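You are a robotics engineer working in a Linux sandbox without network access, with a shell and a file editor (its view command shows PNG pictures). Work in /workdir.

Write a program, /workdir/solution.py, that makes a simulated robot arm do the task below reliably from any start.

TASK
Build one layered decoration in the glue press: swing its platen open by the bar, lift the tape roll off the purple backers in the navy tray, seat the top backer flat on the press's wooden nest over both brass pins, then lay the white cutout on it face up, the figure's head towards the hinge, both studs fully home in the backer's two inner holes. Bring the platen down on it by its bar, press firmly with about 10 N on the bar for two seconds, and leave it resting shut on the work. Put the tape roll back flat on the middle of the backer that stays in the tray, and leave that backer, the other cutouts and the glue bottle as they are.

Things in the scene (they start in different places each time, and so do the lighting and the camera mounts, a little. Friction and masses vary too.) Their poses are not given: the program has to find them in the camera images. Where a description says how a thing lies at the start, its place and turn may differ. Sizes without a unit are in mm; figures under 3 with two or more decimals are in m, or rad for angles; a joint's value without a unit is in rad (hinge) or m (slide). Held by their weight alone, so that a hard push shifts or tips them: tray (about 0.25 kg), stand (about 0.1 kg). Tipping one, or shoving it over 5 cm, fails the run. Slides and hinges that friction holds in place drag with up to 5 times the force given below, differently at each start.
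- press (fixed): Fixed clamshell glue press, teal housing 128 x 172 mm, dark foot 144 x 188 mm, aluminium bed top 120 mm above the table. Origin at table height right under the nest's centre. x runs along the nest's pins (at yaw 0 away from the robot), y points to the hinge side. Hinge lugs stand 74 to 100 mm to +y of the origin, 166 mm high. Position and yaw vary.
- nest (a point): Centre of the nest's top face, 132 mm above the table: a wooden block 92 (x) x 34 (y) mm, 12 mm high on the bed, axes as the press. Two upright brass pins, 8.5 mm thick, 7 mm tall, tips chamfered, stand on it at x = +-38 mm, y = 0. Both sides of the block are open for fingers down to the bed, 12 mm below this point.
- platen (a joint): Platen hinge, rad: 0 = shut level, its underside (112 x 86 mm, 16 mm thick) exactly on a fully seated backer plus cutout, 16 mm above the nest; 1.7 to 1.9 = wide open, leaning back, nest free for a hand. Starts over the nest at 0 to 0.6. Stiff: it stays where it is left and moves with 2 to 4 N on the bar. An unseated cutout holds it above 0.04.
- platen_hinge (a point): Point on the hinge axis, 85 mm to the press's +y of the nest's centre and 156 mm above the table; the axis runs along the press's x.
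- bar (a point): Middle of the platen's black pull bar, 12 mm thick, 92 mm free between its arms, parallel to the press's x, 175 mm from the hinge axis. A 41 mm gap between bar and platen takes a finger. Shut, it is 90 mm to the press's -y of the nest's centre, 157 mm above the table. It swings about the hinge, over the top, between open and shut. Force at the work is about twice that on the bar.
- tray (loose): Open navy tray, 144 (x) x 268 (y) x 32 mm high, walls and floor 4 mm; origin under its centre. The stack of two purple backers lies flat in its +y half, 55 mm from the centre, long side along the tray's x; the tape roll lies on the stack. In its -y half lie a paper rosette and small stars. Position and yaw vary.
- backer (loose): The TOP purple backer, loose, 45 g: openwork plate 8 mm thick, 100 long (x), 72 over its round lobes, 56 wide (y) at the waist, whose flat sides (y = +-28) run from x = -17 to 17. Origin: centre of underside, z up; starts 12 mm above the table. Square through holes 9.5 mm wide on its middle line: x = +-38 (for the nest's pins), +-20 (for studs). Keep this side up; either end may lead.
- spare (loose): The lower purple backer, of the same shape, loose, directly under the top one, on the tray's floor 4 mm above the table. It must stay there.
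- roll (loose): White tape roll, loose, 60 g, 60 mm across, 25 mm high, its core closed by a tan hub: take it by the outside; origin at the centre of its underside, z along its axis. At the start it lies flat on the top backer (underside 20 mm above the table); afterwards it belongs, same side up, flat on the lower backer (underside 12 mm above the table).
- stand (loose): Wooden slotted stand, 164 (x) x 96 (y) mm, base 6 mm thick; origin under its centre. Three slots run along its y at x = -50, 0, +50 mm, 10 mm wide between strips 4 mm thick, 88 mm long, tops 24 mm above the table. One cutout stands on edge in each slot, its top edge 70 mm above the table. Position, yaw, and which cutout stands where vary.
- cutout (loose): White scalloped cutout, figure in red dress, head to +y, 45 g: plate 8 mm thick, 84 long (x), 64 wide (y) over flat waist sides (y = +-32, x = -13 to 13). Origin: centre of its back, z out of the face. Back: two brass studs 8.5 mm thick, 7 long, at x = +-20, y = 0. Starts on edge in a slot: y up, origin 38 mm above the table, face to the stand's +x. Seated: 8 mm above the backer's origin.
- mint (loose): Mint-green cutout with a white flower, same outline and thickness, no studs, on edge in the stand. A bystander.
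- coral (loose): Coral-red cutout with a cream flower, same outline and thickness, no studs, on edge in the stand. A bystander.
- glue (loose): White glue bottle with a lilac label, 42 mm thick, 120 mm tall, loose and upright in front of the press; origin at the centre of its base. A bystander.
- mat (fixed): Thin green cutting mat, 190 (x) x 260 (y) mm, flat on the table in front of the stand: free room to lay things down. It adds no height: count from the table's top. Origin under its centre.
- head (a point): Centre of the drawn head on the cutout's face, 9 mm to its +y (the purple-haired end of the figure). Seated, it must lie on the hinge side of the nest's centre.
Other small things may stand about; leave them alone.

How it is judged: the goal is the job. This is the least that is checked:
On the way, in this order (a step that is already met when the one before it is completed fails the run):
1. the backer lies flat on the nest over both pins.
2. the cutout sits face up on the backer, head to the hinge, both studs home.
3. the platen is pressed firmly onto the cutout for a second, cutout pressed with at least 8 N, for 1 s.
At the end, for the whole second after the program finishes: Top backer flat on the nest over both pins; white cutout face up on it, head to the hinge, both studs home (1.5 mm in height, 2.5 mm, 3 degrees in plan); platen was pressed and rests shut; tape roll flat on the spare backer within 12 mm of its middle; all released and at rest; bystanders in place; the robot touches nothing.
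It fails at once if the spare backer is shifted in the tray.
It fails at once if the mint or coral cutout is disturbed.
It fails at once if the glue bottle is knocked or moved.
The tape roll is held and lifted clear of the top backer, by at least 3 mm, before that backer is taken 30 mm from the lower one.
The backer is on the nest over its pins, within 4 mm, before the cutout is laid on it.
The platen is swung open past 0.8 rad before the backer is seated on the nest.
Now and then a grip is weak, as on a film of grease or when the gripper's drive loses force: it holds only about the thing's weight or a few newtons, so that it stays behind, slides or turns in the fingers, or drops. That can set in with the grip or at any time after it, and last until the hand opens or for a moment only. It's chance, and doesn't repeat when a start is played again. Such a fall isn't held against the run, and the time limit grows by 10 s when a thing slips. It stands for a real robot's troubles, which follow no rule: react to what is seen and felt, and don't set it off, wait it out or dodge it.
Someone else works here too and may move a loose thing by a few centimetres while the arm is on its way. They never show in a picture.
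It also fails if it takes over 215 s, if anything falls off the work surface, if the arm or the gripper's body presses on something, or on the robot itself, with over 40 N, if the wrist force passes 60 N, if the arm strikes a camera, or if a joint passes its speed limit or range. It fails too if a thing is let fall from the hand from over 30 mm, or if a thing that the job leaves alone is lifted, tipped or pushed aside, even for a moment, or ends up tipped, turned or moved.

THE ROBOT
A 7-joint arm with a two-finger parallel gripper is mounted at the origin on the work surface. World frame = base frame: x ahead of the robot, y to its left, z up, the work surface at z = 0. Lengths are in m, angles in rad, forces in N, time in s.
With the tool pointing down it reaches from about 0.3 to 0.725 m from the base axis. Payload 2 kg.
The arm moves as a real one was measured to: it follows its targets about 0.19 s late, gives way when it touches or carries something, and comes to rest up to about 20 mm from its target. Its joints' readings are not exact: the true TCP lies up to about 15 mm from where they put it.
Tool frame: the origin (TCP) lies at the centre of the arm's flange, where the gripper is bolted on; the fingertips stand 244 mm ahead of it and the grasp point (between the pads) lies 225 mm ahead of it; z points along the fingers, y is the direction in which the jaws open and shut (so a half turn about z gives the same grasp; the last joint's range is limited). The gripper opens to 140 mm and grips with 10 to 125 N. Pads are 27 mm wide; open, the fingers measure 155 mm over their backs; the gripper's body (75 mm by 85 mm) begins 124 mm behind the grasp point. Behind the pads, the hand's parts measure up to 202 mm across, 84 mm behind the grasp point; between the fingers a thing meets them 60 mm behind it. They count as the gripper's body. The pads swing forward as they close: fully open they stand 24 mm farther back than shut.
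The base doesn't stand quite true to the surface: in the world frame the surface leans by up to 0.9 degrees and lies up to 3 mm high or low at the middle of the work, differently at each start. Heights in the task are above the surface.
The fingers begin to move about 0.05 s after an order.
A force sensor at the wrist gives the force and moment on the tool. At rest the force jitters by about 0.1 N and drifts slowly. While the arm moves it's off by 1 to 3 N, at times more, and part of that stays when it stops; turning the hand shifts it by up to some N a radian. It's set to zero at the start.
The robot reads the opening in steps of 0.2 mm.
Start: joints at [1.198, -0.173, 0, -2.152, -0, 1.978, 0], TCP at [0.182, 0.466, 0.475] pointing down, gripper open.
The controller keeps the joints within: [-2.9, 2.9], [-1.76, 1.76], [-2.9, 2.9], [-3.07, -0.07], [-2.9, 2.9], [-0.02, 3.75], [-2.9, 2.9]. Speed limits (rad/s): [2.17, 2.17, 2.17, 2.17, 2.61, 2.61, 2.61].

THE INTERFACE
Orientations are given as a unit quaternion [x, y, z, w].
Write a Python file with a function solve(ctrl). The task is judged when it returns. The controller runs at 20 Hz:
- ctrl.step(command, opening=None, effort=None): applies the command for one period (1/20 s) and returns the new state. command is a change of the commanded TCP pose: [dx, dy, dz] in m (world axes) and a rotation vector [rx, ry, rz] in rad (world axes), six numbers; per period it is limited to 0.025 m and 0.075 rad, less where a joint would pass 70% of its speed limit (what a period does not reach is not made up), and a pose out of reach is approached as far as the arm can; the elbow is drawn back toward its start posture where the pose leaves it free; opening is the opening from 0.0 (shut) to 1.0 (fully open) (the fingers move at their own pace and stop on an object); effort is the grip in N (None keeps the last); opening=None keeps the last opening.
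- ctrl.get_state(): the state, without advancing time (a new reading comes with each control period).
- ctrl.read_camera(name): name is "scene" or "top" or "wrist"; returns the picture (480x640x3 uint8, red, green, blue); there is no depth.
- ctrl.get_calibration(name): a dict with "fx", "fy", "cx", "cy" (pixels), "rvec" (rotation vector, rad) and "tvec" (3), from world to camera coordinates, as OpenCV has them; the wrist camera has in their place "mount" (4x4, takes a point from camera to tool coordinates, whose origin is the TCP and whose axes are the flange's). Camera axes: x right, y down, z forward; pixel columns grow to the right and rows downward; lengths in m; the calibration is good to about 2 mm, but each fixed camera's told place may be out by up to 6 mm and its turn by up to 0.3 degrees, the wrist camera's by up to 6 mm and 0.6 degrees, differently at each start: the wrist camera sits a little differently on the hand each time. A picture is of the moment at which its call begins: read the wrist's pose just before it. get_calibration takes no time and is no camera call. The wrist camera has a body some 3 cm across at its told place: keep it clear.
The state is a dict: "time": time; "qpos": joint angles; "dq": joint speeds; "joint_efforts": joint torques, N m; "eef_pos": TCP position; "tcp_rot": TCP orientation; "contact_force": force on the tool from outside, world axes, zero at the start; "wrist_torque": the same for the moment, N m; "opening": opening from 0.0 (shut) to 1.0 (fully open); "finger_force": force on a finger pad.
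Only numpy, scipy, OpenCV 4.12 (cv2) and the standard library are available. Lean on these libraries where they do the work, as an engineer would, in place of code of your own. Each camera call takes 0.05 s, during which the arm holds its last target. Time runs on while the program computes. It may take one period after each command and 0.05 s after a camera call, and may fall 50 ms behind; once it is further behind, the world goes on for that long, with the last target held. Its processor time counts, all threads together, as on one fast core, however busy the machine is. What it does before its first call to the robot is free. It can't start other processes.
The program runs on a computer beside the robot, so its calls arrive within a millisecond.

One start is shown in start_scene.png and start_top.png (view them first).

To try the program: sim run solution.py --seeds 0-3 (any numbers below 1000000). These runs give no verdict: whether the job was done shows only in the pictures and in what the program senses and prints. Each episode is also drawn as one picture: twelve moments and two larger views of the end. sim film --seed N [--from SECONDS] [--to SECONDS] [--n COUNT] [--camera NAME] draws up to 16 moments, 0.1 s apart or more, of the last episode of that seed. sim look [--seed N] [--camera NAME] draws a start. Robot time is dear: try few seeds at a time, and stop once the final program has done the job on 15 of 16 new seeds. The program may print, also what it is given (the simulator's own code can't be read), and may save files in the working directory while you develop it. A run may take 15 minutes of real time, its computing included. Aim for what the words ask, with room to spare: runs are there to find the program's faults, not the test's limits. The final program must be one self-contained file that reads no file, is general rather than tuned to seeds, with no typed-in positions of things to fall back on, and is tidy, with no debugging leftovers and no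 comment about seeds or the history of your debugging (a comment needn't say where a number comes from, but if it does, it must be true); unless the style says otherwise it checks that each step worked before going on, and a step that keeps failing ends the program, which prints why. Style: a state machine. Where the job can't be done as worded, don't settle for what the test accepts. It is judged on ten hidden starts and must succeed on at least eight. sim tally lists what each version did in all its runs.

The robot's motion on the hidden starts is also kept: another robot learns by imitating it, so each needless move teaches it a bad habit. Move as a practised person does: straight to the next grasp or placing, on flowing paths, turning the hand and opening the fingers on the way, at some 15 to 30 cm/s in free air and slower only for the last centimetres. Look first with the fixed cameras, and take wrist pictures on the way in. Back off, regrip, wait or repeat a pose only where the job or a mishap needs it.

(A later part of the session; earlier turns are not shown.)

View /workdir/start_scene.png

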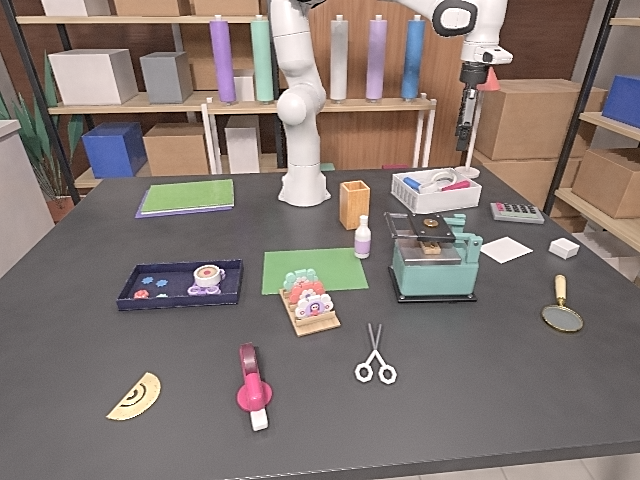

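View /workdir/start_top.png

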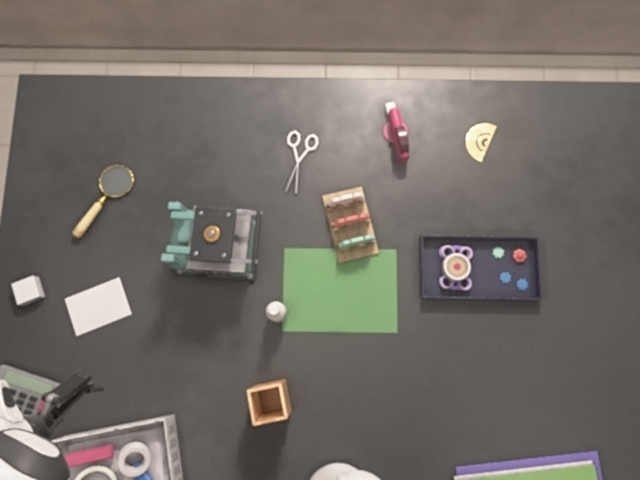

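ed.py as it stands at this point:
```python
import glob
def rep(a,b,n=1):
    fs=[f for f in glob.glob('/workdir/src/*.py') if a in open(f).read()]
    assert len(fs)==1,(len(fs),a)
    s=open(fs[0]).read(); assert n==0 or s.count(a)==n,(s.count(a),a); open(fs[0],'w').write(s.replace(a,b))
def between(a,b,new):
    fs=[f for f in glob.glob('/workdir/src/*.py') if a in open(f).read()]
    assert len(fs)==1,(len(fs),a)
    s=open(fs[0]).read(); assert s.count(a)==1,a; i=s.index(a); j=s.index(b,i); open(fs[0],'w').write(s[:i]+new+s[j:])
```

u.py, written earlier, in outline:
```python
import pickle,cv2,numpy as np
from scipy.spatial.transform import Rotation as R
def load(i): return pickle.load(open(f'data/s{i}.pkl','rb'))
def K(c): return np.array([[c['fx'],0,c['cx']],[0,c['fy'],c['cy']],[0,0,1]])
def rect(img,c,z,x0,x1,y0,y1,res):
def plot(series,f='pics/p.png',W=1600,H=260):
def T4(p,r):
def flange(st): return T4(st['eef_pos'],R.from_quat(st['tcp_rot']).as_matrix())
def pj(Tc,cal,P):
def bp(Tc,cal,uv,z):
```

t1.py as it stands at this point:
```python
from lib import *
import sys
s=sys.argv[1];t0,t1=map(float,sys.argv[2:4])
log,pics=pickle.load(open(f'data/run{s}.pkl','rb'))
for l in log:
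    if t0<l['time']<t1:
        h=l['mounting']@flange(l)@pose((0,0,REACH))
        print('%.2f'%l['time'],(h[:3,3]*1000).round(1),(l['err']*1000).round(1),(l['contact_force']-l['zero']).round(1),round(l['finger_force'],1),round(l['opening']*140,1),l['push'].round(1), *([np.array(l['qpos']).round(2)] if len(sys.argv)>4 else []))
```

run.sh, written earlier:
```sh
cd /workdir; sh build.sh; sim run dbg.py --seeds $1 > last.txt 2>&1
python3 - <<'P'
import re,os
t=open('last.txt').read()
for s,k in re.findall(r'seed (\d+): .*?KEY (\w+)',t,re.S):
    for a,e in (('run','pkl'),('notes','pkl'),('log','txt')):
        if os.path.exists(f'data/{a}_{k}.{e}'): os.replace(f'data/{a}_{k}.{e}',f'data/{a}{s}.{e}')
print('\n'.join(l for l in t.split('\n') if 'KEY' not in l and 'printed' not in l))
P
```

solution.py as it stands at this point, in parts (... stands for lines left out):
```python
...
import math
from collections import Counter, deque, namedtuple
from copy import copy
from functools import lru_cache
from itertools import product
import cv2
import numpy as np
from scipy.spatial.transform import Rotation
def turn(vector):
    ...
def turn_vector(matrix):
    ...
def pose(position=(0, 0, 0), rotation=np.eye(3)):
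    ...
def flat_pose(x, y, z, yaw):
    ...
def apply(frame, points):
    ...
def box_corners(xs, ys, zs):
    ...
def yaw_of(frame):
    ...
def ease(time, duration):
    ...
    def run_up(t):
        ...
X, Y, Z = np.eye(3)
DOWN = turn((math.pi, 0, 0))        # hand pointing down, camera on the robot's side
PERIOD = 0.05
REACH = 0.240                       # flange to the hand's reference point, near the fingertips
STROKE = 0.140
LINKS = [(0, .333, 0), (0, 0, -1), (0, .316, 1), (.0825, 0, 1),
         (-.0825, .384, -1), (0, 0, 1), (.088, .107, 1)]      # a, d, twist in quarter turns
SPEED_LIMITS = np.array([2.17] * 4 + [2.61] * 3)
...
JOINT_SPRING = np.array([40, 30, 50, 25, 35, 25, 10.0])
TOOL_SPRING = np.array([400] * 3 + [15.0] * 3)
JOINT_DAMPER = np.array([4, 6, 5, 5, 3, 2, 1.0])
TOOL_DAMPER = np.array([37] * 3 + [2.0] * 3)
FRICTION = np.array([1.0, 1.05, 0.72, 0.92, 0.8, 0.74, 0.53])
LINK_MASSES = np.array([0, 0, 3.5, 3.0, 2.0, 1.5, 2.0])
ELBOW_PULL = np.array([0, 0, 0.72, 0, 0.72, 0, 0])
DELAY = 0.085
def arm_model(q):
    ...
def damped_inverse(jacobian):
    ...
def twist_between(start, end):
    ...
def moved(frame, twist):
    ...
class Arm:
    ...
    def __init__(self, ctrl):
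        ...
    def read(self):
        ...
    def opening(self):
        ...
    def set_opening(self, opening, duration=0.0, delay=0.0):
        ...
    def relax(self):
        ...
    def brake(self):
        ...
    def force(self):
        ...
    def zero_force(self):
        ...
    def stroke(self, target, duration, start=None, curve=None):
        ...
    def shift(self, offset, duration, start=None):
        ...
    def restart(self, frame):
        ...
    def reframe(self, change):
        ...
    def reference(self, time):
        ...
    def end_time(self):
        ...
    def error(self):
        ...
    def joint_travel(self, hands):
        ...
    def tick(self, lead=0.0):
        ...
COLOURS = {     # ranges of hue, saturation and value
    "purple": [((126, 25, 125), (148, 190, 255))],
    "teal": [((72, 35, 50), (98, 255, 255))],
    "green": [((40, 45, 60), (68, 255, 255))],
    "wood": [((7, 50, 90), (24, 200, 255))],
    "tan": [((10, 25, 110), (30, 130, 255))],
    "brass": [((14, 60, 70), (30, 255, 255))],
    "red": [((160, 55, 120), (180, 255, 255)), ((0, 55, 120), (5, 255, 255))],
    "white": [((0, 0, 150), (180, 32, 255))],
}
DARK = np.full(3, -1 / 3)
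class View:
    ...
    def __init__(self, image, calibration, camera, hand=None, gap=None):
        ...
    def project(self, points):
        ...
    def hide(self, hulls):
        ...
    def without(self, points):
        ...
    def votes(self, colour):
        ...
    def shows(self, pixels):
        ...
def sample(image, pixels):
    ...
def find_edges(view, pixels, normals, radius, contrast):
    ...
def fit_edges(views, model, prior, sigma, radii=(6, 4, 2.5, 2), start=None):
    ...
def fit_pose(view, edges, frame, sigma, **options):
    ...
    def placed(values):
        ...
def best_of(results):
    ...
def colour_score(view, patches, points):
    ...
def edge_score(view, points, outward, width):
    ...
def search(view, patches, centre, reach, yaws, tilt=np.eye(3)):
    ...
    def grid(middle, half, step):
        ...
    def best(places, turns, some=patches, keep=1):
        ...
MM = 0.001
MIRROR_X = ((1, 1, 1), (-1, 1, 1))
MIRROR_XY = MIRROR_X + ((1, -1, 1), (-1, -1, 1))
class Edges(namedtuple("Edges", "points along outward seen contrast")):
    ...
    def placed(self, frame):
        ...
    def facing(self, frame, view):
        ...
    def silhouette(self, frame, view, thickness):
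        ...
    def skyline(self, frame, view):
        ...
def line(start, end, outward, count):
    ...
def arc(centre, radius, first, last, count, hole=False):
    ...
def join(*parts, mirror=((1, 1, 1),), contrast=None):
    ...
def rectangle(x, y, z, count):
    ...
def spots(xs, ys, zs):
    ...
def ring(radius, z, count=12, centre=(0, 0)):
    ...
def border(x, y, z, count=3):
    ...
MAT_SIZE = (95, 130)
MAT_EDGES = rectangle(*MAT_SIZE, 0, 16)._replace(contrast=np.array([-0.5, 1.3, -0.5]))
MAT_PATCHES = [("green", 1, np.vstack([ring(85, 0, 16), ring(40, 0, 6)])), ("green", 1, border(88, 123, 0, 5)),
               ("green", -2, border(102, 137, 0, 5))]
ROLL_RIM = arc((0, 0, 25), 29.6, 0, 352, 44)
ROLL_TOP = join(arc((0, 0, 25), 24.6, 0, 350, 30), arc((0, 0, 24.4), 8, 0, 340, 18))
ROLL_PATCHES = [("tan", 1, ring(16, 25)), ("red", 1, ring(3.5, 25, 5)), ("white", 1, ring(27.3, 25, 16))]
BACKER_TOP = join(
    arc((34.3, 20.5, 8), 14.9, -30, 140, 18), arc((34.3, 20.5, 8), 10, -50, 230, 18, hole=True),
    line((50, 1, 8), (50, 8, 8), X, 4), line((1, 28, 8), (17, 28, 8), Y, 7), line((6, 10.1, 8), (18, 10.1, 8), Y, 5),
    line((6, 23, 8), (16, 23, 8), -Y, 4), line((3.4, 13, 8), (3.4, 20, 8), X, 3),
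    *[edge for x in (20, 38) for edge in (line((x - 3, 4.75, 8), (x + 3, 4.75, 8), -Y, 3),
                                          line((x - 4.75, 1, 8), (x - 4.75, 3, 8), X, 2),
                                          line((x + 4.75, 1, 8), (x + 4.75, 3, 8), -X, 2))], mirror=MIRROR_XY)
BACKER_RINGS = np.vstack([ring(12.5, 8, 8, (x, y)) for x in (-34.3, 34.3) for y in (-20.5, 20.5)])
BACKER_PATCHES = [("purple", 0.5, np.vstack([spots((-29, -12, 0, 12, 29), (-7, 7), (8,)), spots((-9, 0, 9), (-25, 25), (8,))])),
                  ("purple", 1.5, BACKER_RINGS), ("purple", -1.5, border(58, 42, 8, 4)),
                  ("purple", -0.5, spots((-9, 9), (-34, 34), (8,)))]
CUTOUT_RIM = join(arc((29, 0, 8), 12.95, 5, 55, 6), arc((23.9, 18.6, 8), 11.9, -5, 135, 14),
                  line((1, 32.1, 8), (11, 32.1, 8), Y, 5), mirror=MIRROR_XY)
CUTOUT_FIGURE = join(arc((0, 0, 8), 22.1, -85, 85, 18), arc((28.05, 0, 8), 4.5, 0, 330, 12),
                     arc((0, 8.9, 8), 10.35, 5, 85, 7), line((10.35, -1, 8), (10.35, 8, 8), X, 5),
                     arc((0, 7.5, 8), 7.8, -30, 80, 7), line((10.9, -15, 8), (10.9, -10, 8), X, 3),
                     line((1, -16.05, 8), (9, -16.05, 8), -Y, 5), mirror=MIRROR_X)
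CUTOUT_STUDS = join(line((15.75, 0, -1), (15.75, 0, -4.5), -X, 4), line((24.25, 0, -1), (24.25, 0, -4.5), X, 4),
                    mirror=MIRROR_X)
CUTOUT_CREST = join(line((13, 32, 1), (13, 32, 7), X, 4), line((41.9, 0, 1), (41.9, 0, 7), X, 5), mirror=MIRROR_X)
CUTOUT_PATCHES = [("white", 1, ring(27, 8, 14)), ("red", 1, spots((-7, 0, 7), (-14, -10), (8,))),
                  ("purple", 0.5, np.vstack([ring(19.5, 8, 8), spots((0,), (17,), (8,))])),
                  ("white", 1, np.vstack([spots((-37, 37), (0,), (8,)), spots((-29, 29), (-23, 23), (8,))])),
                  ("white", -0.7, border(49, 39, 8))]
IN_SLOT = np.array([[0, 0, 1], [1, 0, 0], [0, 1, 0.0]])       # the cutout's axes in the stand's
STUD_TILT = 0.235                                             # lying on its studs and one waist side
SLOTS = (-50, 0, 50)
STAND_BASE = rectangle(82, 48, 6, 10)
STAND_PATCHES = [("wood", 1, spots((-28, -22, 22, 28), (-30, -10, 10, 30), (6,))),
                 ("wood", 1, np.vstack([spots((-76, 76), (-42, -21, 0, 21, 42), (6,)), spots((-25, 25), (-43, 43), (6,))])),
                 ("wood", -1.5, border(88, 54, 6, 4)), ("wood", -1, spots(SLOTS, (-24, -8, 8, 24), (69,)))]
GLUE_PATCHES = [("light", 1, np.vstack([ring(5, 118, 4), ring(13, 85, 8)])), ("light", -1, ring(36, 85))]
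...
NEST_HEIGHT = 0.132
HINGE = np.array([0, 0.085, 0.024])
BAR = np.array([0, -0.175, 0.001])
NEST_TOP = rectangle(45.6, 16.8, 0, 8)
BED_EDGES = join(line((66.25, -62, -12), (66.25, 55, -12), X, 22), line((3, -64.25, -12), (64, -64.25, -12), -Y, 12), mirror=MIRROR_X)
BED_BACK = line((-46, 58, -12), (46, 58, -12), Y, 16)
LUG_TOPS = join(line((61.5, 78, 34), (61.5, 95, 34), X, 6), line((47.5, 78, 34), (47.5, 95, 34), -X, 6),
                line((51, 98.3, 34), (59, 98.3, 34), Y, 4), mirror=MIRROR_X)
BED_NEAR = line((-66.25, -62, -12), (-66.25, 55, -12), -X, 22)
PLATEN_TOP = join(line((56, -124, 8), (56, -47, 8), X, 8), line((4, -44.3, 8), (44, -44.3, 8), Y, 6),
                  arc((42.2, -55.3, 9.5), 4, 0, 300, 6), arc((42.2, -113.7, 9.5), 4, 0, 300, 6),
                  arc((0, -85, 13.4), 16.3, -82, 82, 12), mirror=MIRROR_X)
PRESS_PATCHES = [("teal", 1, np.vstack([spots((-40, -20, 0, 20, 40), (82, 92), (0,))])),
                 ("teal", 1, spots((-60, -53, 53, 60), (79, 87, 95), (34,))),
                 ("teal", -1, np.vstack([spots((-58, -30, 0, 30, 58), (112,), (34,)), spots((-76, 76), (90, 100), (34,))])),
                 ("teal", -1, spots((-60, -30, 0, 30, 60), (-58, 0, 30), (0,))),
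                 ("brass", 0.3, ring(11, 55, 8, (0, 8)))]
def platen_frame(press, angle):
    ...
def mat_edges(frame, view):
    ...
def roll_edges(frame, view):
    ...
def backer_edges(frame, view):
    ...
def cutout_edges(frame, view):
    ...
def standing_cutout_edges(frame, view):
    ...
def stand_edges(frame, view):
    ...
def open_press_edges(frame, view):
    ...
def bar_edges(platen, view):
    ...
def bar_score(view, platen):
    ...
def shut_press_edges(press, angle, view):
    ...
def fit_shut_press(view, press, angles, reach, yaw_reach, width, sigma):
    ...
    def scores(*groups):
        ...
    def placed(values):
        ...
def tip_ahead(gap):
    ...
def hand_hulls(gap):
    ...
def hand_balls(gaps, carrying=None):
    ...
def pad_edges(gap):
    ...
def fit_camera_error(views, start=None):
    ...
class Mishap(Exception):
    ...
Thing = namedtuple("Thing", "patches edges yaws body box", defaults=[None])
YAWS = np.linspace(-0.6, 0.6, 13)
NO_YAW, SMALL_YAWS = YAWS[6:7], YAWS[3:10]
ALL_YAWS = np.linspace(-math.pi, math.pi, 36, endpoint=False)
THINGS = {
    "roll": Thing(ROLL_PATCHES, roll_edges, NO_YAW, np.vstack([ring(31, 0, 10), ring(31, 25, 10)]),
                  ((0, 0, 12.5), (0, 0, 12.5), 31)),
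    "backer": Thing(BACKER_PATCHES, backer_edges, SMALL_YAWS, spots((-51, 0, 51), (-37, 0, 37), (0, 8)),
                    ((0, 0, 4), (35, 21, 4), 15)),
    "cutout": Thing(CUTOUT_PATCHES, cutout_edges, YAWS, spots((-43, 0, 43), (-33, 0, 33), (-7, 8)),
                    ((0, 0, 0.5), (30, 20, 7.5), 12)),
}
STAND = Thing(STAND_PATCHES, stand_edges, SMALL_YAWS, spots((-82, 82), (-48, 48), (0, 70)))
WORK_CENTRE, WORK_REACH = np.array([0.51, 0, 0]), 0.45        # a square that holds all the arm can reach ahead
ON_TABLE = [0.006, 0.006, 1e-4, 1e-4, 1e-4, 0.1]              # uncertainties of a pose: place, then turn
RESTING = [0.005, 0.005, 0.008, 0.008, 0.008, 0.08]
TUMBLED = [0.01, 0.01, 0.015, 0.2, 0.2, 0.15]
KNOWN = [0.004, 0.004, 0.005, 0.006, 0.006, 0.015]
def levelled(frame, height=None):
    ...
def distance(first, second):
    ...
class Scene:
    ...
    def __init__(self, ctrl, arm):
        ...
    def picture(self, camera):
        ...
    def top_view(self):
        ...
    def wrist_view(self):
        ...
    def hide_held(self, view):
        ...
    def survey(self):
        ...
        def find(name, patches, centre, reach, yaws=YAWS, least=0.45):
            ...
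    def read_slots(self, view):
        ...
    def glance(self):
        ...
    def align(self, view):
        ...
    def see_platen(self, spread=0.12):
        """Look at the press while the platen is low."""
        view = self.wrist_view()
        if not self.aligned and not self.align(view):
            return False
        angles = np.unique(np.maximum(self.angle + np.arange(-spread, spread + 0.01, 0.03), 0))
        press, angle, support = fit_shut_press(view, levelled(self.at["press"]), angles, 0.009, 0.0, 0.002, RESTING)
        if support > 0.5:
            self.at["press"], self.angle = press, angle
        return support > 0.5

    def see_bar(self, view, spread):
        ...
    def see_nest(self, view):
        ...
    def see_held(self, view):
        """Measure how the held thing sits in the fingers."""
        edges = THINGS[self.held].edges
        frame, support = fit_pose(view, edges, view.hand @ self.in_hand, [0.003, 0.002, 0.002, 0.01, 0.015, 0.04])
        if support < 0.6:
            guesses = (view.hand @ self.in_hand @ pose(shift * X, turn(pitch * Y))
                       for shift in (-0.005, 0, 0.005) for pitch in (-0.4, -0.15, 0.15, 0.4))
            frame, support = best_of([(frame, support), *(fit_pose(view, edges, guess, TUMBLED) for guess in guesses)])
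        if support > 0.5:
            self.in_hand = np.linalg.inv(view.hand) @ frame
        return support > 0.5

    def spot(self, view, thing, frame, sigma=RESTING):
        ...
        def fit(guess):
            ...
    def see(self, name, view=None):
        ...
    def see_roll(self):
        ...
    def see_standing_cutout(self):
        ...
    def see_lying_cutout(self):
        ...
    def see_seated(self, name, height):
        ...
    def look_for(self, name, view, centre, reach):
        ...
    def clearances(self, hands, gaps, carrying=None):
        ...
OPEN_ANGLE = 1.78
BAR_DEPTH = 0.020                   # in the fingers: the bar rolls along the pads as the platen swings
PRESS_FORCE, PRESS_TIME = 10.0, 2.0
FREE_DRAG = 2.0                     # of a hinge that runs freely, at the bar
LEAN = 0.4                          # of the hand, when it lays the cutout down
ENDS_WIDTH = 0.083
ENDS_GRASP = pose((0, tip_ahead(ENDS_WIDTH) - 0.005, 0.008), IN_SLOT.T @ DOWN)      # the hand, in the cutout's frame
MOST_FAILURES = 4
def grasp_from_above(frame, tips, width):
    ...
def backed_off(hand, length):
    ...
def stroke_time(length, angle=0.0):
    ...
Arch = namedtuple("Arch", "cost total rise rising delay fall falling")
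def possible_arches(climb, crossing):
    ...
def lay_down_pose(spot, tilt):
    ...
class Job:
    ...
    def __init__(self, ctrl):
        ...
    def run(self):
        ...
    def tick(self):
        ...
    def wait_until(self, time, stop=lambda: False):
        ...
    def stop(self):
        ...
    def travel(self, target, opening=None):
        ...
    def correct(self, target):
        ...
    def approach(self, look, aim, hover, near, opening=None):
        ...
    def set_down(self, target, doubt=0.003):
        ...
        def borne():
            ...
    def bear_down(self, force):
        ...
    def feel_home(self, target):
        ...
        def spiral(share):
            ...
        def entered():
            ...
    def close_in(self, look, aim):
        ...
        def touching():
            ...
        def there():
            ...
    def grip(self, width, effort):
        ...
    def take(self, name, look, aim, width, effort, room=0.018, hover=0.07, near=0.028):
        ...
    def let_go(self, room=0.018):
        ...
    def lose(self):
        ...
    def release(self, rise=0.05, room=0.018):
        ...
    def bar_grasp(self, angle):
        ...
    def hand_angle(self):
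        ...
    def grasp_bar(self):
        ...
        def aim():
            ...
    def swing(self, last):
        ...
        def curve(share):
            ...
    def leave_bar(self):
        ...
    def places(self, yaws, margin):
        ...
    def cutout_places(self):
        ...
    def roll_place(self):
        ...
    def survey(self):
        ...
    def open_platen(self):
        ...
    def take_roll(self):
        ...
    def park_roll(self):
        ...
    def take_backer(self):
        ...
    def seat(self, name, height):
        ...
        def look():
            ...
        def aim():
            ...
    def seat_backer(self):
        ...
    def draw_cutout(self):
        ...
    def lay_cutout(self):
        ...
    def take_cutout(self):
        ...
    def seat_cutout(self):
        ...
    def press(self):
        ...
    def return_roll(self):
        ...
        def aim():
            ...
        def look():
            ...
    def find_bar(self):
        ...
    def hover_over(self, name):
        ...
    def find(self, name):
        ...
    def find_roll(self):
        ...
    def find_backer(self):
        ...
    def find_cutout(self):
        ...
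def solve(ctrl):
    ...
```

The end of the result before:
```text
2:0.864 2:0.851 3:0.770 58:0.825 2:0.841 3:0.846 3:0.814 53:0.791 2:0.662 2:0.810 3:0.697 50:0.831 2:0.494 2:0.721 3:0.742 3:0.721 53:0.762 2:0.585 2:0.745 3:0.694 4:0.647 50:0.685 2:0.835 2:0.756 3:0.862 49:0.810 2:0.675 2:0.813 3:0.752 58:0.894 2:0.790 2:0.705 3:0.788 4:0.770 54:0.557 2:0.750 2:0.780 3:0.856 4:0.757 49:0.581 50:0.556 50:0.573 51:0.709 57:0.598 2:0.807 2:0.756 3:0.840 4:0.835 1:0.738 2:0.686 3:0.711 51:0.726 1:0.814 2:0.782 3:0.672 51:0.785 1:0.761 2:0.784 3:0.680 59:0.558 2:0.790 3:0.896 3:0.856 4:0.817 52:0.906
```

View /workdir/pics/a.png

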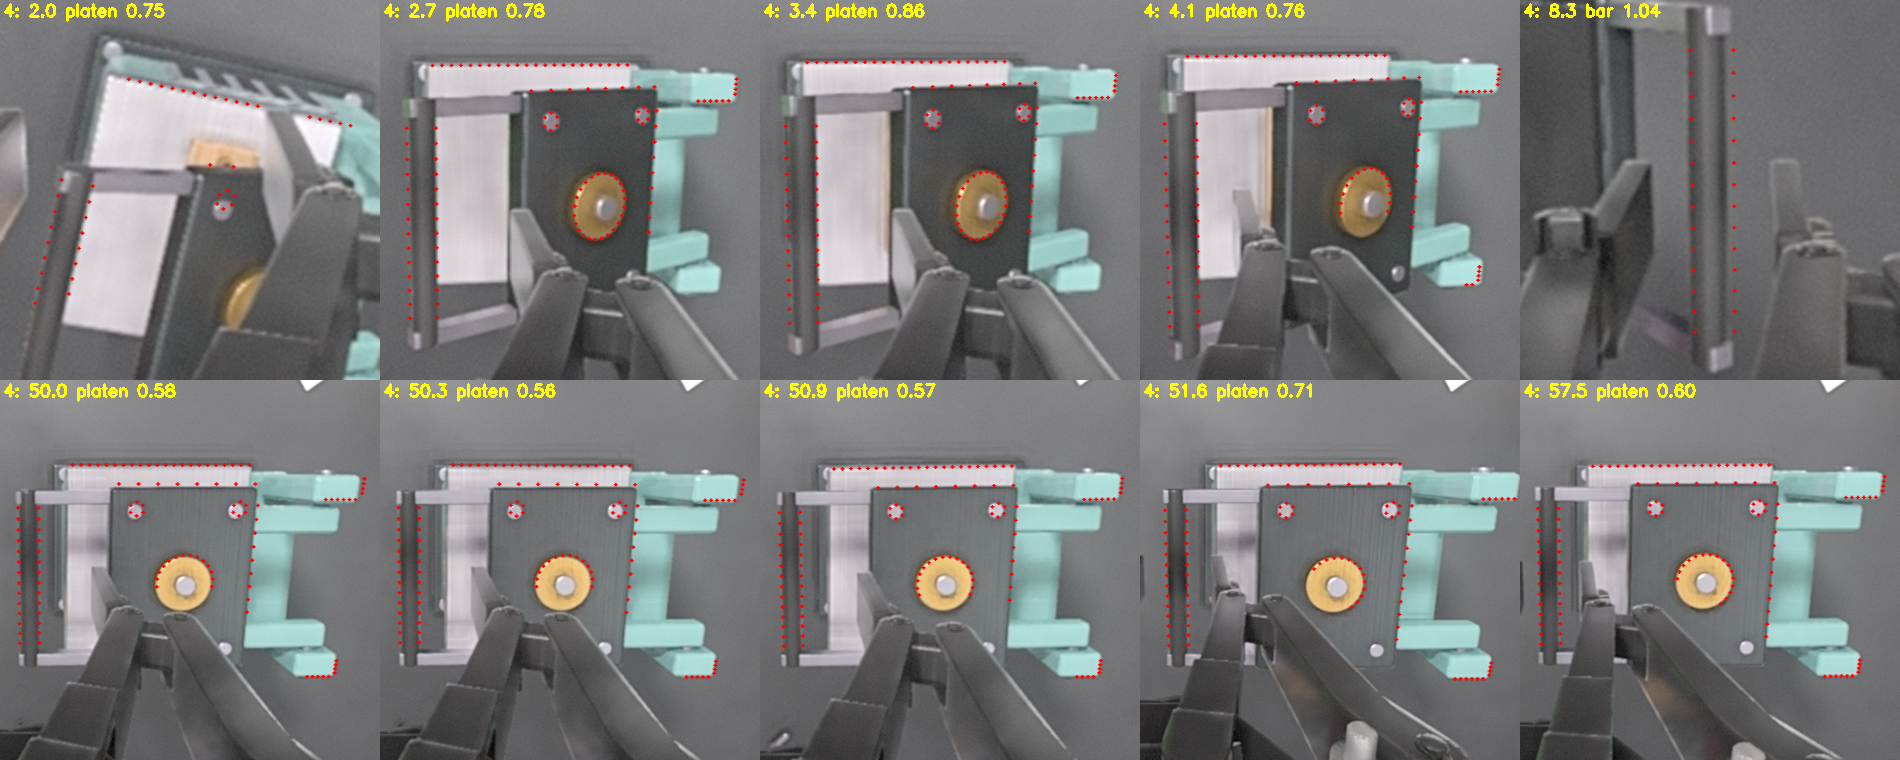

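```bash
cd /workdir && python3 - <<'E'
from ed import *
rep('''        if support > 0.5:
            self.at["press"], self.angle = press, angle
        return support > 0.5''','''        if support > 0.42:
            self.at["press"], self.angle = press, angle
        return support > 0.42''')
s=open('hook_drop.txt').read()
s=s.replace(s.split('\n')[0],"PLANS={'A':dict(open_platen=.1),'B':dict(press=1.7),'C':dict(open_platen=.45),'D':dict(press=.6)}").replace("T=.5 if","T=.9 if").replace('self.grip_width+.0045','self.grip_width+.0055')
s+='''
_take=Job.take;_rr=Job.return_roll;_rng=[]
def _shift(self,names):
    if not _rng: _rng.append(np.random.default_rng(int(abs(self.at['glue'][0,3])*1e6)))
    a=_rng[0].uniform(0,7);c=self.at[names[0]][:3,3];M=pose(c+.035*np.array([np.cos(a),np.sin(a),0]),turn((0,0,_rng[0].uniform(-.2,.2))))@pose(-c)
    for n in names: self.at[n]=M@self.at[n]
    note('SHIFT',names,a)
def take(self,name,look,*a,**k):
    _shift(self,['stand','cutout'] if look==self.scene.see_standing_cutout else ['roll','backer','spare'] if name=='roll' and not self.pressed else ['backer','spare'] if name=='backer' else [name]); return _take(self,name,look,*a,**k)
def return_roll(self): _shift(self,['spare']); return _rr(self)
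Job.take=take;Job.return_roll=return_roll
'''
import hashlib
from u import *
s+='KEYS='+str({hashlib.md5(np.round(load(i)['top_cal']['tvec'],6).tobytes()).hexdigest()[:6]:p for i,p in zip((1,2,7,9),'ABCD')})+'\n'
open('hook_move.txt','w').write(s)
E
HOOK=hook_move.txt sh run.sh 1,2,7,9; sim tally | tail -2; for s in 1 2 7 9; do grep -E 'grip|home|enter|laid|seated|pressed|final|opened| bar|find' data/log$s.txt | cut -c1-120; echo; done
```

```text
seed 1: ran (64.7 s, 0.65 s of it while the program computed)
  peaks (forces smoothed over 0.04 s; joint_speed as a share of its limit): {'wrist_N': 15.3, 'joint_speed': 0.54}
    plan {'open_platen': 0.1}
    'seat cutout' failed at 39.1 s: it slipped from the fingers.
    Done in 63.2 s.
seed 2: ran (63.98 s, 0.33 s of it while the program computed)
  peaks (forces smoothed over 0.04 s; joint_speed as a share of its limit): {'wrist_N': 11.03, 'joint_speed': 0.49}
    plan {'press': 1.7}
    'press' failed at 47.1 s: the bar slides in the fingers.
    Done in 62.4 s.
seed 7: ran (59.62 s, 0.57 s of it while the program computed)
  peaks (forces smoothed over 0.04 s; joint_speed as a share of its limit): {'wrist_N': 15.87, 'joint_speed': 0.51}
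    plan {'open_platen': 0.45}
    Done in 58.0 s.
seed 9: ran (60.54 s, 0.44 s of it while the program computed)
  peaks (forces smoothed over 0.04 s; joint_speed as a share of its limit): {'wrist_N': 15.94, 'joint_speed': 0.52}
    plan {'press': 0.6}
    Done in 59.0 s.
seed 1 drawn, picture: /workdir/pics/film_40_1.png
seed 2 drawn, picture: /workdir/pics/film_40_2.png
seed 7 drawn, picture: /workdir/pics/film_40_7.png
seed 9 drawn, picture: /workdir/pics/film_40_9.png
4 run

version 12, dbg.py: 4 runs, on seeds 1-2,7,9; peak wrist force 16 N, highest fall 3 mm, largest shift of a thing to be left alone 0 mm
The program as it stands hasn't run.
  4.81 grip 10.000 40.578 [ 0.8  0.4 -0.1] [-0.4 -0.4 -0.4 -1.7  0.8  0.6]
  7.16 opened 1.770
  8.22 bar 0.964 1.850
 13.18 grip 59.100 15.592 [-0.4  0.   3. ] [-1.  -0.7  0.1 -1.7  2.8 -1.7]
 19.68 grip 54.700 18.765 [-0.3  0.3  0.8] [-0.4  1.2 -0.   0.1  2.2  0.5]
 24.43 entered [-1.3 -0.5  1.7 -0.4  1.6 -0. ]
 24.63 home [-1.4 -0.5  1.2 -0.7  1.3 -0.2] [ 0.1 -0.   7.2]
 25.28 seated 0.914 [-0.6 -0.5 0.3 | -0.006 -0.010 -0.002]
 28.93 grip 82.800 10.505 [-0.2 -0.   1. ] [-0.7 -0.8  0.1 -2.   2.  -0.4]
 33.70 laid [-2.5  1.9 12.1  0.9  6.5 -3.2] [1.3 1.3 1.7]
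 38.45 grip 62.900 18.162 [ 0.3 -0.6  0.1] [-0.8  0.   0.2  0.3  1.8 -0. ]
 39.15 STATE find_cutout
 42.37 grip 62.900 18.276 [-0.3  0.2  1.7] [-0.9 -0.2  0.2  0.1  1.9  0.7]
 46.57 home [ 0.2  0.2 -1.2  1.1 -1.7 -0.3] [-0.9 -0.5  7. ]
 47.22 seated 0.873 [0.4 -0.2 -0.4 | -0.010 -0.001 -0.001]
 49.47 grip 10.000 40.784 [-2.4 -4.2  0.9] [-1.1  1.8  2.6  2.4 -0.4  2.4]
 54.82 pressed 0.009 [-2.  -1.8 15.9] [ -0.     -0.    -12.376]
 59.22 grip 59.100 15.484 [-0.6 -0.   2.6] [-0.8  0.   0.1 -0.9  2.2 -1.3]
 63.22 final [0.6 -1.3 12.2 | 0.001 -0.001 0.000]

  4.66 grip 10.000 40.667 [-0.6 -0.1  0.9] [ 0.1  0.3  0.1 -0.3 -0.1  2.8]
  7.41 opened 1.760
  8.41 bar 0.687 1.808
 13.11 grip 59.100 15.371 [-0.2  0.3  1.4] [-0.7 -0.5  0.5 -2.4  2.1  1.3]
 18.71 grip 54.700 18.905 [-0.3  0.1  1. ] [-0.3  1.7 -0.2  2.   1.7  0.2]
 22.91 home [-0.3  0.1  0.1 -0.3  0.3 -0.3] [-2.2 -1.1  6.6]
 23.56 seated 0.871 [-0.0 -0.1 0.1 | 0.010 -0.013 0.001]
 26.96 grip 82.800 10.704 [-0.2 -0.1  1.2] [-1.5 -1.2 -0.1 -1.4  3.1 -2.3]
 31.53 laid [-4.9  2.4  5.2  5.2 12.5 -5.2] [-0.8  0.9  1. ]
 36.13 grip 62.900 18.161 [-0.2  0.3  0.8] [-0.7 -0.   0.2 -0.1  1.5 -0.1]
 39.78 home [ 1.1  0.4 -4.   1.3 -4.1 -0.4] [-1.1 -0.6  8. ]
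 40.43 seated 0.852 [0.7 0.4 -0.5 | 0.009 -0.016 0.002]
 42.83 grip 10.000 40.586 [-1.  -1.   1.6] [-1.   1.1  0.2 -0.9  0.9  2.8]
 47.08 STATE find_bar
 50.53 grip 10.000 40.538 [-1.7 -1.   4.6] [-0.3  0.5  0.2 -0.2  0.4  2.5]
 53.83 pressed -0.002 [-0.5  0.   9.9] [-0.    -0.    -9.112]
 58.18 grip 59.100 15.441 [-0.6  0.3  2.7] [-0.7  0.3  0.2  0.3  2.2 -0.6]
 62.48 final [-0.2 -1.1 12.1 | -0.000 -0.001 0.001]

  4.60 grip 10.000 40.391 [ 0.2 -0.2  0.2] [-0.5 -0.9 -0.6 -3.2  0.5 -0.4]
  6.80 opened 1.772
  7.80 bar 1.100 1.812
 12.61 grip 59.100 15.643 [-0.6 -0.1  3.1] [-0.7  0.4 -0.2 -0.   2.7  0.5]
 18.71 grip 54.700 18.933 [-0.3 -0.2  1.3] [-0.7  0.6 -0.   1.6  1.8 -0.2]
 23.06 home [-0.5  0.2  0.5 -0.2  0.9 -0.3] [-1.6 -0.7  6.5]
 23.71 seated 0.898 [-0.0 -0.0 0.1 | 0.008 -0.025 -0.004]
 27.41 grip 82.800 10.665 [ 0.1 -0.5  0.3] [ 0.   0.3  0.1  0.4  0.7 -0. ]
 31.77 laid [-3.4  0.9  7.1 -1.3  8.4 -5.4] [0.1 0.5 1.2]
 36.42 grip 62.900 18.351 [-0.2  0.   2. ] [-0.8  0.1  0.1 -0.1  1.9  0.3]
 40.38 home [ 0.3 -0.  -1.8 -0.5 -3.2 -0.9] [-1.5 -0.6  6.8]
 41.02 seated 0.812 [0.9 -0.1 -2.0 | 0.010 -0.031 0.002]
 43.48 grip 10.000 40.536 [-2.2 -2.7  2.7] [-0.4  0.9  1.1 -0.1  0.6  1.7]
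 48.83 pressed 0.011 [-1.8 -0.5 15.6] [ -0.     -0.    -10.913]
 53.77 grip 59.100 15.209 [-0.2 -0.3  0.5] [-0.9  0.2  0.3  0.4  2.  -0.1]
 58.02 final [0.1 -1.8 9.7 | -0.000 -0.000 0.003]

  5.24 grip 10.300 40.767 [-2.6 -0.9  2.6] [-0.2  0.4  0.6  1.1  0.5  1.9]
  7.84 opened 1.770
  8.84 bar 0.978 1.818
 13.64 grip 59.100 15.556 [-0.6  0.1  2.8] [-0.7 -0.4  0.2 -1.7  2.6  1. ]
 19.90 grip 54.700 18.838 [-0.1 -0.   0.8] [ 0.   1.2 -0.1  0.7  1.2  2. ]
 24.15 home [-0.1  0.  -1.2  0.5  0.4 -3.2] [-1.9 -1.1  7.1]
 24.80 seated 0.787 [0.1 -0.1 -0.5 | 0.012 -0.012 -0.004]
 28.30 grip 82.800 10.707 [-0.3 -0.1  1.2] [-0.6 -0.1 -0.  -2.8  1.6 -2.2]
 33.02 laid [-3.   2.2  3.2 -0.7  7.6 -6. ] [-0.4  0.3  1.1]
 37.37 grip 62.900 18.404 [-0.4  0.1  1.6] [-0.7  0.2  0.2  0.   1.8 -0.4]
 41.17 home [ 0.5 -0.3 -1.3 -3.1 -4.1  1.7] [-0.6 -0.3  6.8]
 41.82 seated 0.868 [0.7 -0.8 -0.6 | 0.004 -0.002 0.001]
 44.27 grip 10.000 40.591 [-0.3 -0.   0. ] [-0.9  1.5  1.2  1.3  1.4  1.9]
 50.12 pressed -0.002 [-0.3 -1.6 16.7] [ -0.     -0.    -14.811]
 54.97 grip 59.100 15.534 [-0.4 -0.2  2.2] [-0.5  0.2  0.2 -0.1  1.5 -1.4]
 59.07 final [0.2 -1.1 10.6 | 0.000 -0.002 -0.004]
```

```bash
cd /workdir && awk '$1>36&&$1<43' data/log1.txt | grep -v ' fit '| cut -c1-110; python3 t1.py 1 38.2 39.2 | cut -c1-130; awk '$1>36&&$1<41' data/log2.txt | grep -v ' fit '| cut -c1-110;  python3 t1.py 2 39.0 40 | cut -c1-130; python3 t1.py 1 23.2 24.8 | cut -c1-130
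```

```text
 36.35 spot 0.833 [380.4 -51.6 5.8 | -0.002 0.001 0.001]
 37.10 spot 0.862 [380.3 -51.9 5.5 | -0.001 0.002 -0.000]
 37.70 spot 0.852 [380.2 -50.9 4.8 | -0.003 0.001 0.001]
 38.45 grip 62.900 18.162 [ 0.3 -0.6  0.1] [-0.8  0.   0.2  0.3  1.8 -0. ]
 38.45 STATE seat_cutout
 38.45 travel [2.33 2.33 0.18 1.11 0.2  0.   0.45] 2.135
 39.15 STATE find_cutout
 39.15 travel [0.6  0.61 0.04 0.61 0.   0.   0.45] 0.565
 40.07 look_for 0.899 [377.1 -50.0 8.3 | -0.042 0.018 0.004]
 40.07 STATE take_cutout
 40.07 SHIFT ['cutout'] 3.586
 40.07 travel [0.62 0.63 0.   0.45 0.   0.05 0.63] 0.632
 40.32 spot 0.894 [377.1 -49.8 7.7 | -0.001 0.001 0.007]
 41.02 spot 0.878 [377.3 -48.5 6.0 | -0.002 0.002 0.007]
 41.62 spot 0.857 [377.4 -47.5 4.7 | -0.002 0.002 0.008]
 42.37 grip 62.900 18.276 [-0.3  0.2  1.7] [-0.9 -0.2  0.2  0.1  1.9  0.7]
 42.37 STATE seat_cutout
 42.37 travel [2.33 2.33 0.18 1.11 0.2  0.   0.45] 2.129
38.25 [380.6 -50.8   7.6] [-0.3 -0.   0.4  0.3  0.4 -0.1] [ 0.3 -0.2  0. ] 0.0 66.8 [0. 0. 0.]
38.30 [380.9 -50.8   7.7] [-0.6 -0.   0.2  0.3  1.3 -0.1] [ 0.2 -0.4  1.5] 18.1 62.9 [0. 0. 0.]
38.35 [381.  -50.8   7.8] [-0.8 -0.   0.2  0.3  1.7 -0. ] [-0.  -0.4  1. ] 18.2 62.9 [0. 0. 0.]
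38.40 [381.1 -50.9   7.8] [-0.8 -0.   0.1  0.3  1.8 -0. ] [ 0.2 -0.6  0.1] 18.2 62.9 [0. 0. 0.]
38.45 [381.  -50.9   7.8] [-0.8  0.   0.2  0.3  1.8 -0. ] [ 0.3 -0.5  0.1] 18.2 62.9 [0. 0. 0.]
38.50 [381.  -50.9   7.8] [-0.8  0.   0.2  0.3  1.8 -0. ] [ 0.3 -0.6  0.1] 18.2 62.9 [0. 0. 0.]
38.55 [381.1 -50.9   7.8] [-0.8  0.   0.1  0.3  1.8  0.1] [ 0.2 -0.4 -0.3] 18.2 62.9 [0. 0. 0.]
38.60 [380.8 -50.9   8.1] [-0.6  0.   0.1  0.3  1.3  0.1] [ 0.4 -0.5 -1.7] 18.3 62.7 [0. 0. 0.]
38.65 [380.  -50.7   9.6] [ 0.2 -0.2  0.1 -0.2 -0.7  0. ] [ 0.7 -0.1 -2. ] 18.3 62.7 [0. 0. 0.]
38.70 [379.3 -50.2  12.9] [ 0.9 -0.6 -0.1 -1.1 -2.  -0.3] [-0.6 -0.3 -2.2] 14.9 63.2 [0. 0. 0.]
38.75 [379.5 -49.6  18.6] [ 0.8 -1.3 -0.6 -2.2 -2.  -1.1] [-0.3 -0.4 -2.4] 4.8 63.6 [0. 0. 0.]
38.80 [380.7 -48.7  26.8] [-0.3 -2.  -1.2 -3.5 -0.8 -2.6] [ 0.2 -0.7 -1.3] 0.0 60.6 [0. 0. 0.]
38.85 [382.7 -47.4  37.4] [-2.  -2.5 -1.8 -4.7  1.5 -3.8] [ 0.4 -1.6 -1.7] 0.0 40.8 [0. 0. 0.]
38.90 [384.9 -45.3  49.5] [-0.2 -0.8 -1.7  0.4 -0.4  0.1] [-0.5 -1.2 -1.9] 0.0 20.5 [0. 0. 0.]
38.95 [387.2 -42.3  62.1] [-0.7 -2.5 -5.   1.5 -0.6 -0.6] [-0.6  0.8  1.5] 0.0 30.3 [0. 0. 0.]
39.00 [390.9 -40.3  72.2] [-3.  -3.5 -7.3  2.9  6.9 -3.6] [0.  1.7 3.6] 0.0 42.9 [0. 0. 0.]
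39.05 [393.4 -40.2  77.1] [-4.5 -3.  -6.8  3.4 14.3 -3.2] [0.7 1.  2.6] 0.0 55.4 [0. 0. 0.]
39.10 [393.3 -41.2  77.8] [-3.7 -1.6 -4.1  3.2 14.   0.6] [0.7 0.5 1.5] 0.0 67.9 [0. 0. 0.]
39.15 [390.8 -42.3  76.4] [-0.9 -0.3 -1.4  2.4  6.5  2.3] [-0.4 -0.4  0.1] 0.0 79.3 [0. 0. 0.]
 36.13 grip 62.900 18.161 [-0.2  0.3  0.8] [-0.7 -0.   0.2 -0.1  1.5 -0.1]
 36.13 STATE seat_cutout
 36.13 travel [1.71 1.71 0.18 1.12 0.2  0.   0.45] 1.507
 37.48 held 0.834 [0.1 0.2 -3.2 | 0.000 0.002 0.001]
 37.48 nest 0.898 [500.0 218.4 132.3 | 0.001 0.001 -0.199]
 37.98 held 0.817 [0.3 0.2 -3.7 | 0.001 0.001 0.004]
 37.98 nest 0.738 [499.5 219.0 131.3 | 0.001 0.001 -0.200]
 38.38 held 0.822 [0.4 0.1 -4.3 | 0.002 0.004 0.003]
 38.38 nest 0.803 [499.3 219.4 131.0 | 0.001 0.001 -0.201]
 39.73 down [ 1.1  0.4 -4.   1.4 -4.1 -0.2] [-0.3 -0.1  5.7]
 39.78 home [ 1.1  0.4 -4.   1.3 -4.1 -0.4] [-1.1 -0.6  8. ]
 40.43 seated 0.852 [0.7 0.4 -0.5 | 0.009 -0.016 0.002]
 40.43 STATE press
 40.43 travel [1.51 1.42 0.19 1.25 0.4  0.02 0.54] 1.017
39.03 [498.7 219.2 148.9] [ 0.2  0.  -0.3 -0.6 -0.   0.2] [0.1 0.3 0.4] 8.4 63.4 [0. 0. 0.]
39.08 [498.7 219.3 148.1] [ 0.2 -0.  -0.3 -0.8 -0.2  0.3] [-0.   0.4  0.2] 8.4 63.4 [0. 0. 0.]
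39.13 [498.6 219.4 147.2] [ 0.2 -0.1 -0.2 -1.  -0.3  0.4] [0.3 0.3 0.4] 8.4 63.4 [0. 0. 0.]
39.18 [498.6 219.5 146.4] [ 0.2 -0.1 -0.2 -1.1 -0.3  0.4] [-0.1  0.5  0.6] 8.4 63.4 [0. 0. 0.]
39.23 [498.6 219.5 145.5] [ 0.2 -0.2 -0.1 -1.  -0.4  0.3] [0.1 0.1 0.6] 8.4 63.4 [0. 0. 0.]
39.28 [498.6 219.5 144.5] [ 0.3 -0.2 -0.  -0.9 -0.5  0.3] [-0.2  0.   0.1] 8.4 63.4 [0. 0. 0.]
39.33 [498.5 219.5 143.5] [ 0.3 -0.2  0.  -0.7 -0.7  0.3] [-0.1 -0.4  0.2] 8.4 63.4 [0. 0. 0.]
39.38 [498.7 219.5 142.7] [ 0.2 -0.2 -0.1 -0.7 -0.4  0.3] [-0.1 -0.4  2. ] 8.4 63.4 [0. 0. 0.]
39.43 [498.8 219.5 142.1] [ 0.  -0.1 -0.6 -0.7 -0.   0.4] [ 0.  -0.   1.8] 8.4 63.4 [0. 0. 0.]
39.48 [499.  219.4 141.7] [-0.1 -0.1 -1.2 -0.8  0.5  0.4] [-0.2 -0.3  1.8] 8.4 63.4 [0. 0. 0.]
39.53 [499.1 219.4 141.2] [-0.3 -0.1 -1.6 -0.8  1.   0.4] [ 0.  -0.   1.7] 8.4 63.6 [0. 0. 0.]
39.58 [499.2 219.4 140.5] [-0.4 -0.1 -2.  -0.9  1.6  0.4] [-0.2 -0.4  1.9] 8.4 63.6 [0. 0. 0.]
39.63 [499.3 219.4 139.5] [-0.5 -0.1 -2.  -0.9  2.   0.4] [ 0.1 -0.1  1.8] 8.4 63.6 [0. 0. 0.]
39.68 [499.8 219.6 139.5] [-1.  -0.3 -3.  -1.5  3.6  0.4] [0.4 0.3 1.6] 19.0 62.9 [0. 0. 0.]
39.73 [499.9 219.7 139.4] [-1.1 -0.4 -3.8 -1.4  4.1  0.2] [-1.3 -0.6  9.7] 19.8 62.9 [0. 0. 0.]
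39.78 [499.9 219.7 139.4] [-0.   0.   0.   0.1  0.   0.1] [-1.2 -0.6  6.2] 19.4 62.9 [-0. -0. -2.]
39.83 [499.9 219.7 139.4] [0.  0.  0.  0.  0.  0.1] [-1.2 -0.3  7.7] 19.6 62.9 [0. 0. 0.]
39.88 [499.7 219.7 138.9] [ 0.2  0.1  0.5  0.2 -0.5  0.1] [-0.   0.2  0.7] 0.0 72.7 [0. 0. 0.]
39.93 [499.6 219.6 138.4] [ 0.3  0.1  1.   0.4 -0.9  0.1] [-0.3  0.1  0.5] 0.0 80.5 [0. 0. 0.]
39.98 [499.8 219.6 138.3] [ 0.2  0.1  1.1  0.3 -0.7  0.2] [ 0.1 -0.1  0.5] 0.0 80.9 [0. 0. 0.]
23.23 [566.6 340.9 144.8] [-1.5 -0.5 -0.3  1.   1.6  2. ] [ 0.1 -0.1  2.1] 21.9 54.0 [0. 0. 0.]
23.28 [566.6 340.9 144.9] [-1.6 -0.5 -0.9  0.5  2.   1.8] [-0.1  0.2  2.1] 21.9 54.0 [0. 0. 0.]
23.33 [566.6 340.9 144.8] [-1.6 -0.5 -1.5  0.1  2.4  1.6] [-0.1  0.   2.6] 22.0 54.0 [0. 0. 0.]
23.38 [566.6 340.9 144.5] [-1.6 -0.5 -2.  -0.4  2.9  1.3] [-0.1 -0.2  4. ] 22.1 54.0 [0. 0. 0.]
23.43 [566.6 340.9 144.5] [ 0.  -0.   0.  -0.4  1.3 -0.4] [-0.  -0.1  3.6] 22.1 54.0 [-0. -0. -2.]
23.48 [566.6 340.9 144.6] [ 0.  -0.  -0.  -0.7  2.3 -0.7] [0.2 0.  3.3] 22.1 54.0 [-0. -0. -2.]
23.53 [566.5 340.9 144.7] [-0.1 -0.1 -0.1 -0.6  2.7 -0.1] [ 0.  -0.   2.4] 22.0 54.0 [-0. -0. -2.]
23.58 [566.5 340.9 144.6] [-0.4 -0.2  0.  -0.7  2.8  0.7] [-0.1  0.2  3. ] 22.1 54.0 [-0.  -0.  -2.1]
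23.63 [566.5 340.9 144.6] [-0.9 -0.3  0.  -0.8  3.   1.1] [0.1 0.1 3. ] 22.1 54.0 [-0.  -0.  -2.3]
23.68 [566.5 340.9 144.6] [-1.3 -0.4  0.  -1.1  3.2  1.2] [0.2 0.3 3. ] 22.1 54.0 [-0.  -0.  -2.4]
23.73 [566.4 340.9 144.6] [-1.5 -0.5  0.  -1.3  3.2  1.2] [0.4 0.3 3.2] 22.1 54.0 [-0.  -0.  -2.5]
23.78 [566.4 340.9 144.6] [-1.5 -0.5  0.  -1.3  3.1  1.1] [0.6 0.4 3.3] 22.1 54.0 [-0.  -0.  -2.6]
23.83 [566.4 340.9 144.6] [-1.5 -0.5  0.  -1.3  3.1  1.2] [0.6 0.  3.4] 22.1 54.0 [-0.  -0.  -2.6]
23.88 [566.4 340.9 144.6] [-1.5 -0.5  0.  -1.2  3.1  1. ] [0.6 0.3 3.4] 22.1 54.0 [-0.  -0.  -2.7]
23.93 [566.4 340.9 144.5] [-1.4 -0.5  0.  -1.1  3.   0.9] [0.8 0.3 3.3] 22.1 54.0 [-0.  -0.  -2.7]
23.98 [566.1 340.8 144.5] [-1.2 -0.4  0.  -0.8  2.4  0.7] [0.8 0.7 3.1] 22.1 54.0 [-0.  -0.  -2.7]
24.03 [565.1 340.3 144.1] [-0.1  0.1  0.4  0.6 -0.5  0.7] [0.7 0.3 0.5] 21.8 54.0 [-0.  -0.  -2.8]
24.08 [563.6 339.6 143. ] [ 1.3  0.8  1.1  2.6 -4.2  0.4] [ 1.5  0.4 -0.4] 21.8 54.0 [-0.  -0.  -3.1]
24.13 [563.4 339.3 142.6] [ 1.6  1.1  0.4  3.5 -4.6  0. ] [3.  1.4 0.4] 21.8 54.0 [-0.  -0.  -3.5]
24.18 [563.4 339.3 142.5] [ 1.5  1.2  0.   3.7 -4.5 -0.2] [2.7 1.3 0.9] 21.9 54.0 [-0.  -0.  -4.2]
24.23 [563.5 339.3 142.5] [ 1.5  1.1  0.   3.4 -4.4  0. ] [2.  0.9 0.9] 21.8 54.0 [-0.  -0.  -4.8]
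24.28 [563.6 339.5 142.2] [ 1.3  1.   0.3  2.7 -4.   0.2] [1.4 0.5 1.4] 21.8 54.0 [-0.  -0.  -5.3]
24.33 [563.7 339.8 141.2] [ 1.2  0.8  0.9  1.6 -3.3  0.2] [1.2 0.1 0.8] 21.8 54.0 [-0.  -0.  -5.8]
24.38 [563.6 339.9 139.8] [ 1.2  0.7  1.4  0.8 -2.4  0.1] [1.3 0.9 0.2] 21.8 54.0 [-0.  -0.  -6.1]
24.43 [563.6 339.9 138.4] [ 1.2  0.7  1.4  0.4 -1.6  0. ] [0.9 0.7 1.3] 21.9 54.0 [-0.  -0.  -6.2]
24.48 [563.6 339.9 138.1] [ 0.  -0.   0.4  0.1  0.4 -0. ] [0.5 0.2 4.2] 22.2 54.0 [-0.  -0.  -6.5]
24.53 [563.6 339.9 138.1] [ 0.  -0.  -0.   0.4  0.6  0.1] [0.2 0.2 5.1] 22.3 54.0 [-0.  -0.  -7.3]
24.58 [563.5 339.9 138. ] [ 0.1 -0.   0.1  0.4  0.5  0.2] [0.2 0.1 6.7] 22.4 54.0 [-0.  -0.  -8.1]
24.63 [563.5 339.9 137.9] [ 0.1 -0.   0.1  0.3  0.3  0.2] [0.  0.  7.8] 22.5 54.0 [-0.  -0.  -8.7]
24.68 [563.5 339.9 137.9] [ 0.   0.   0.  -0.1 -0.2  0. ] [-0.1 -0.1  8.6] 22.6 54.0 [0. 0. 0.]
24.73 [562.7 339.5 136.9] [ 0.8  0.4  1.1  0.4 -2.1 -0. ] [0.2 0.1 0.6] 0.0 63.8 [0. 0. 0.]
24.78 [561.8 339.1 135.6] [ 1.7  0.8  2.4  1.4 -3.8 -0.2] [-0.4 -0.  -0.6] 0.0 72.3 [0. 0. 0.]
```

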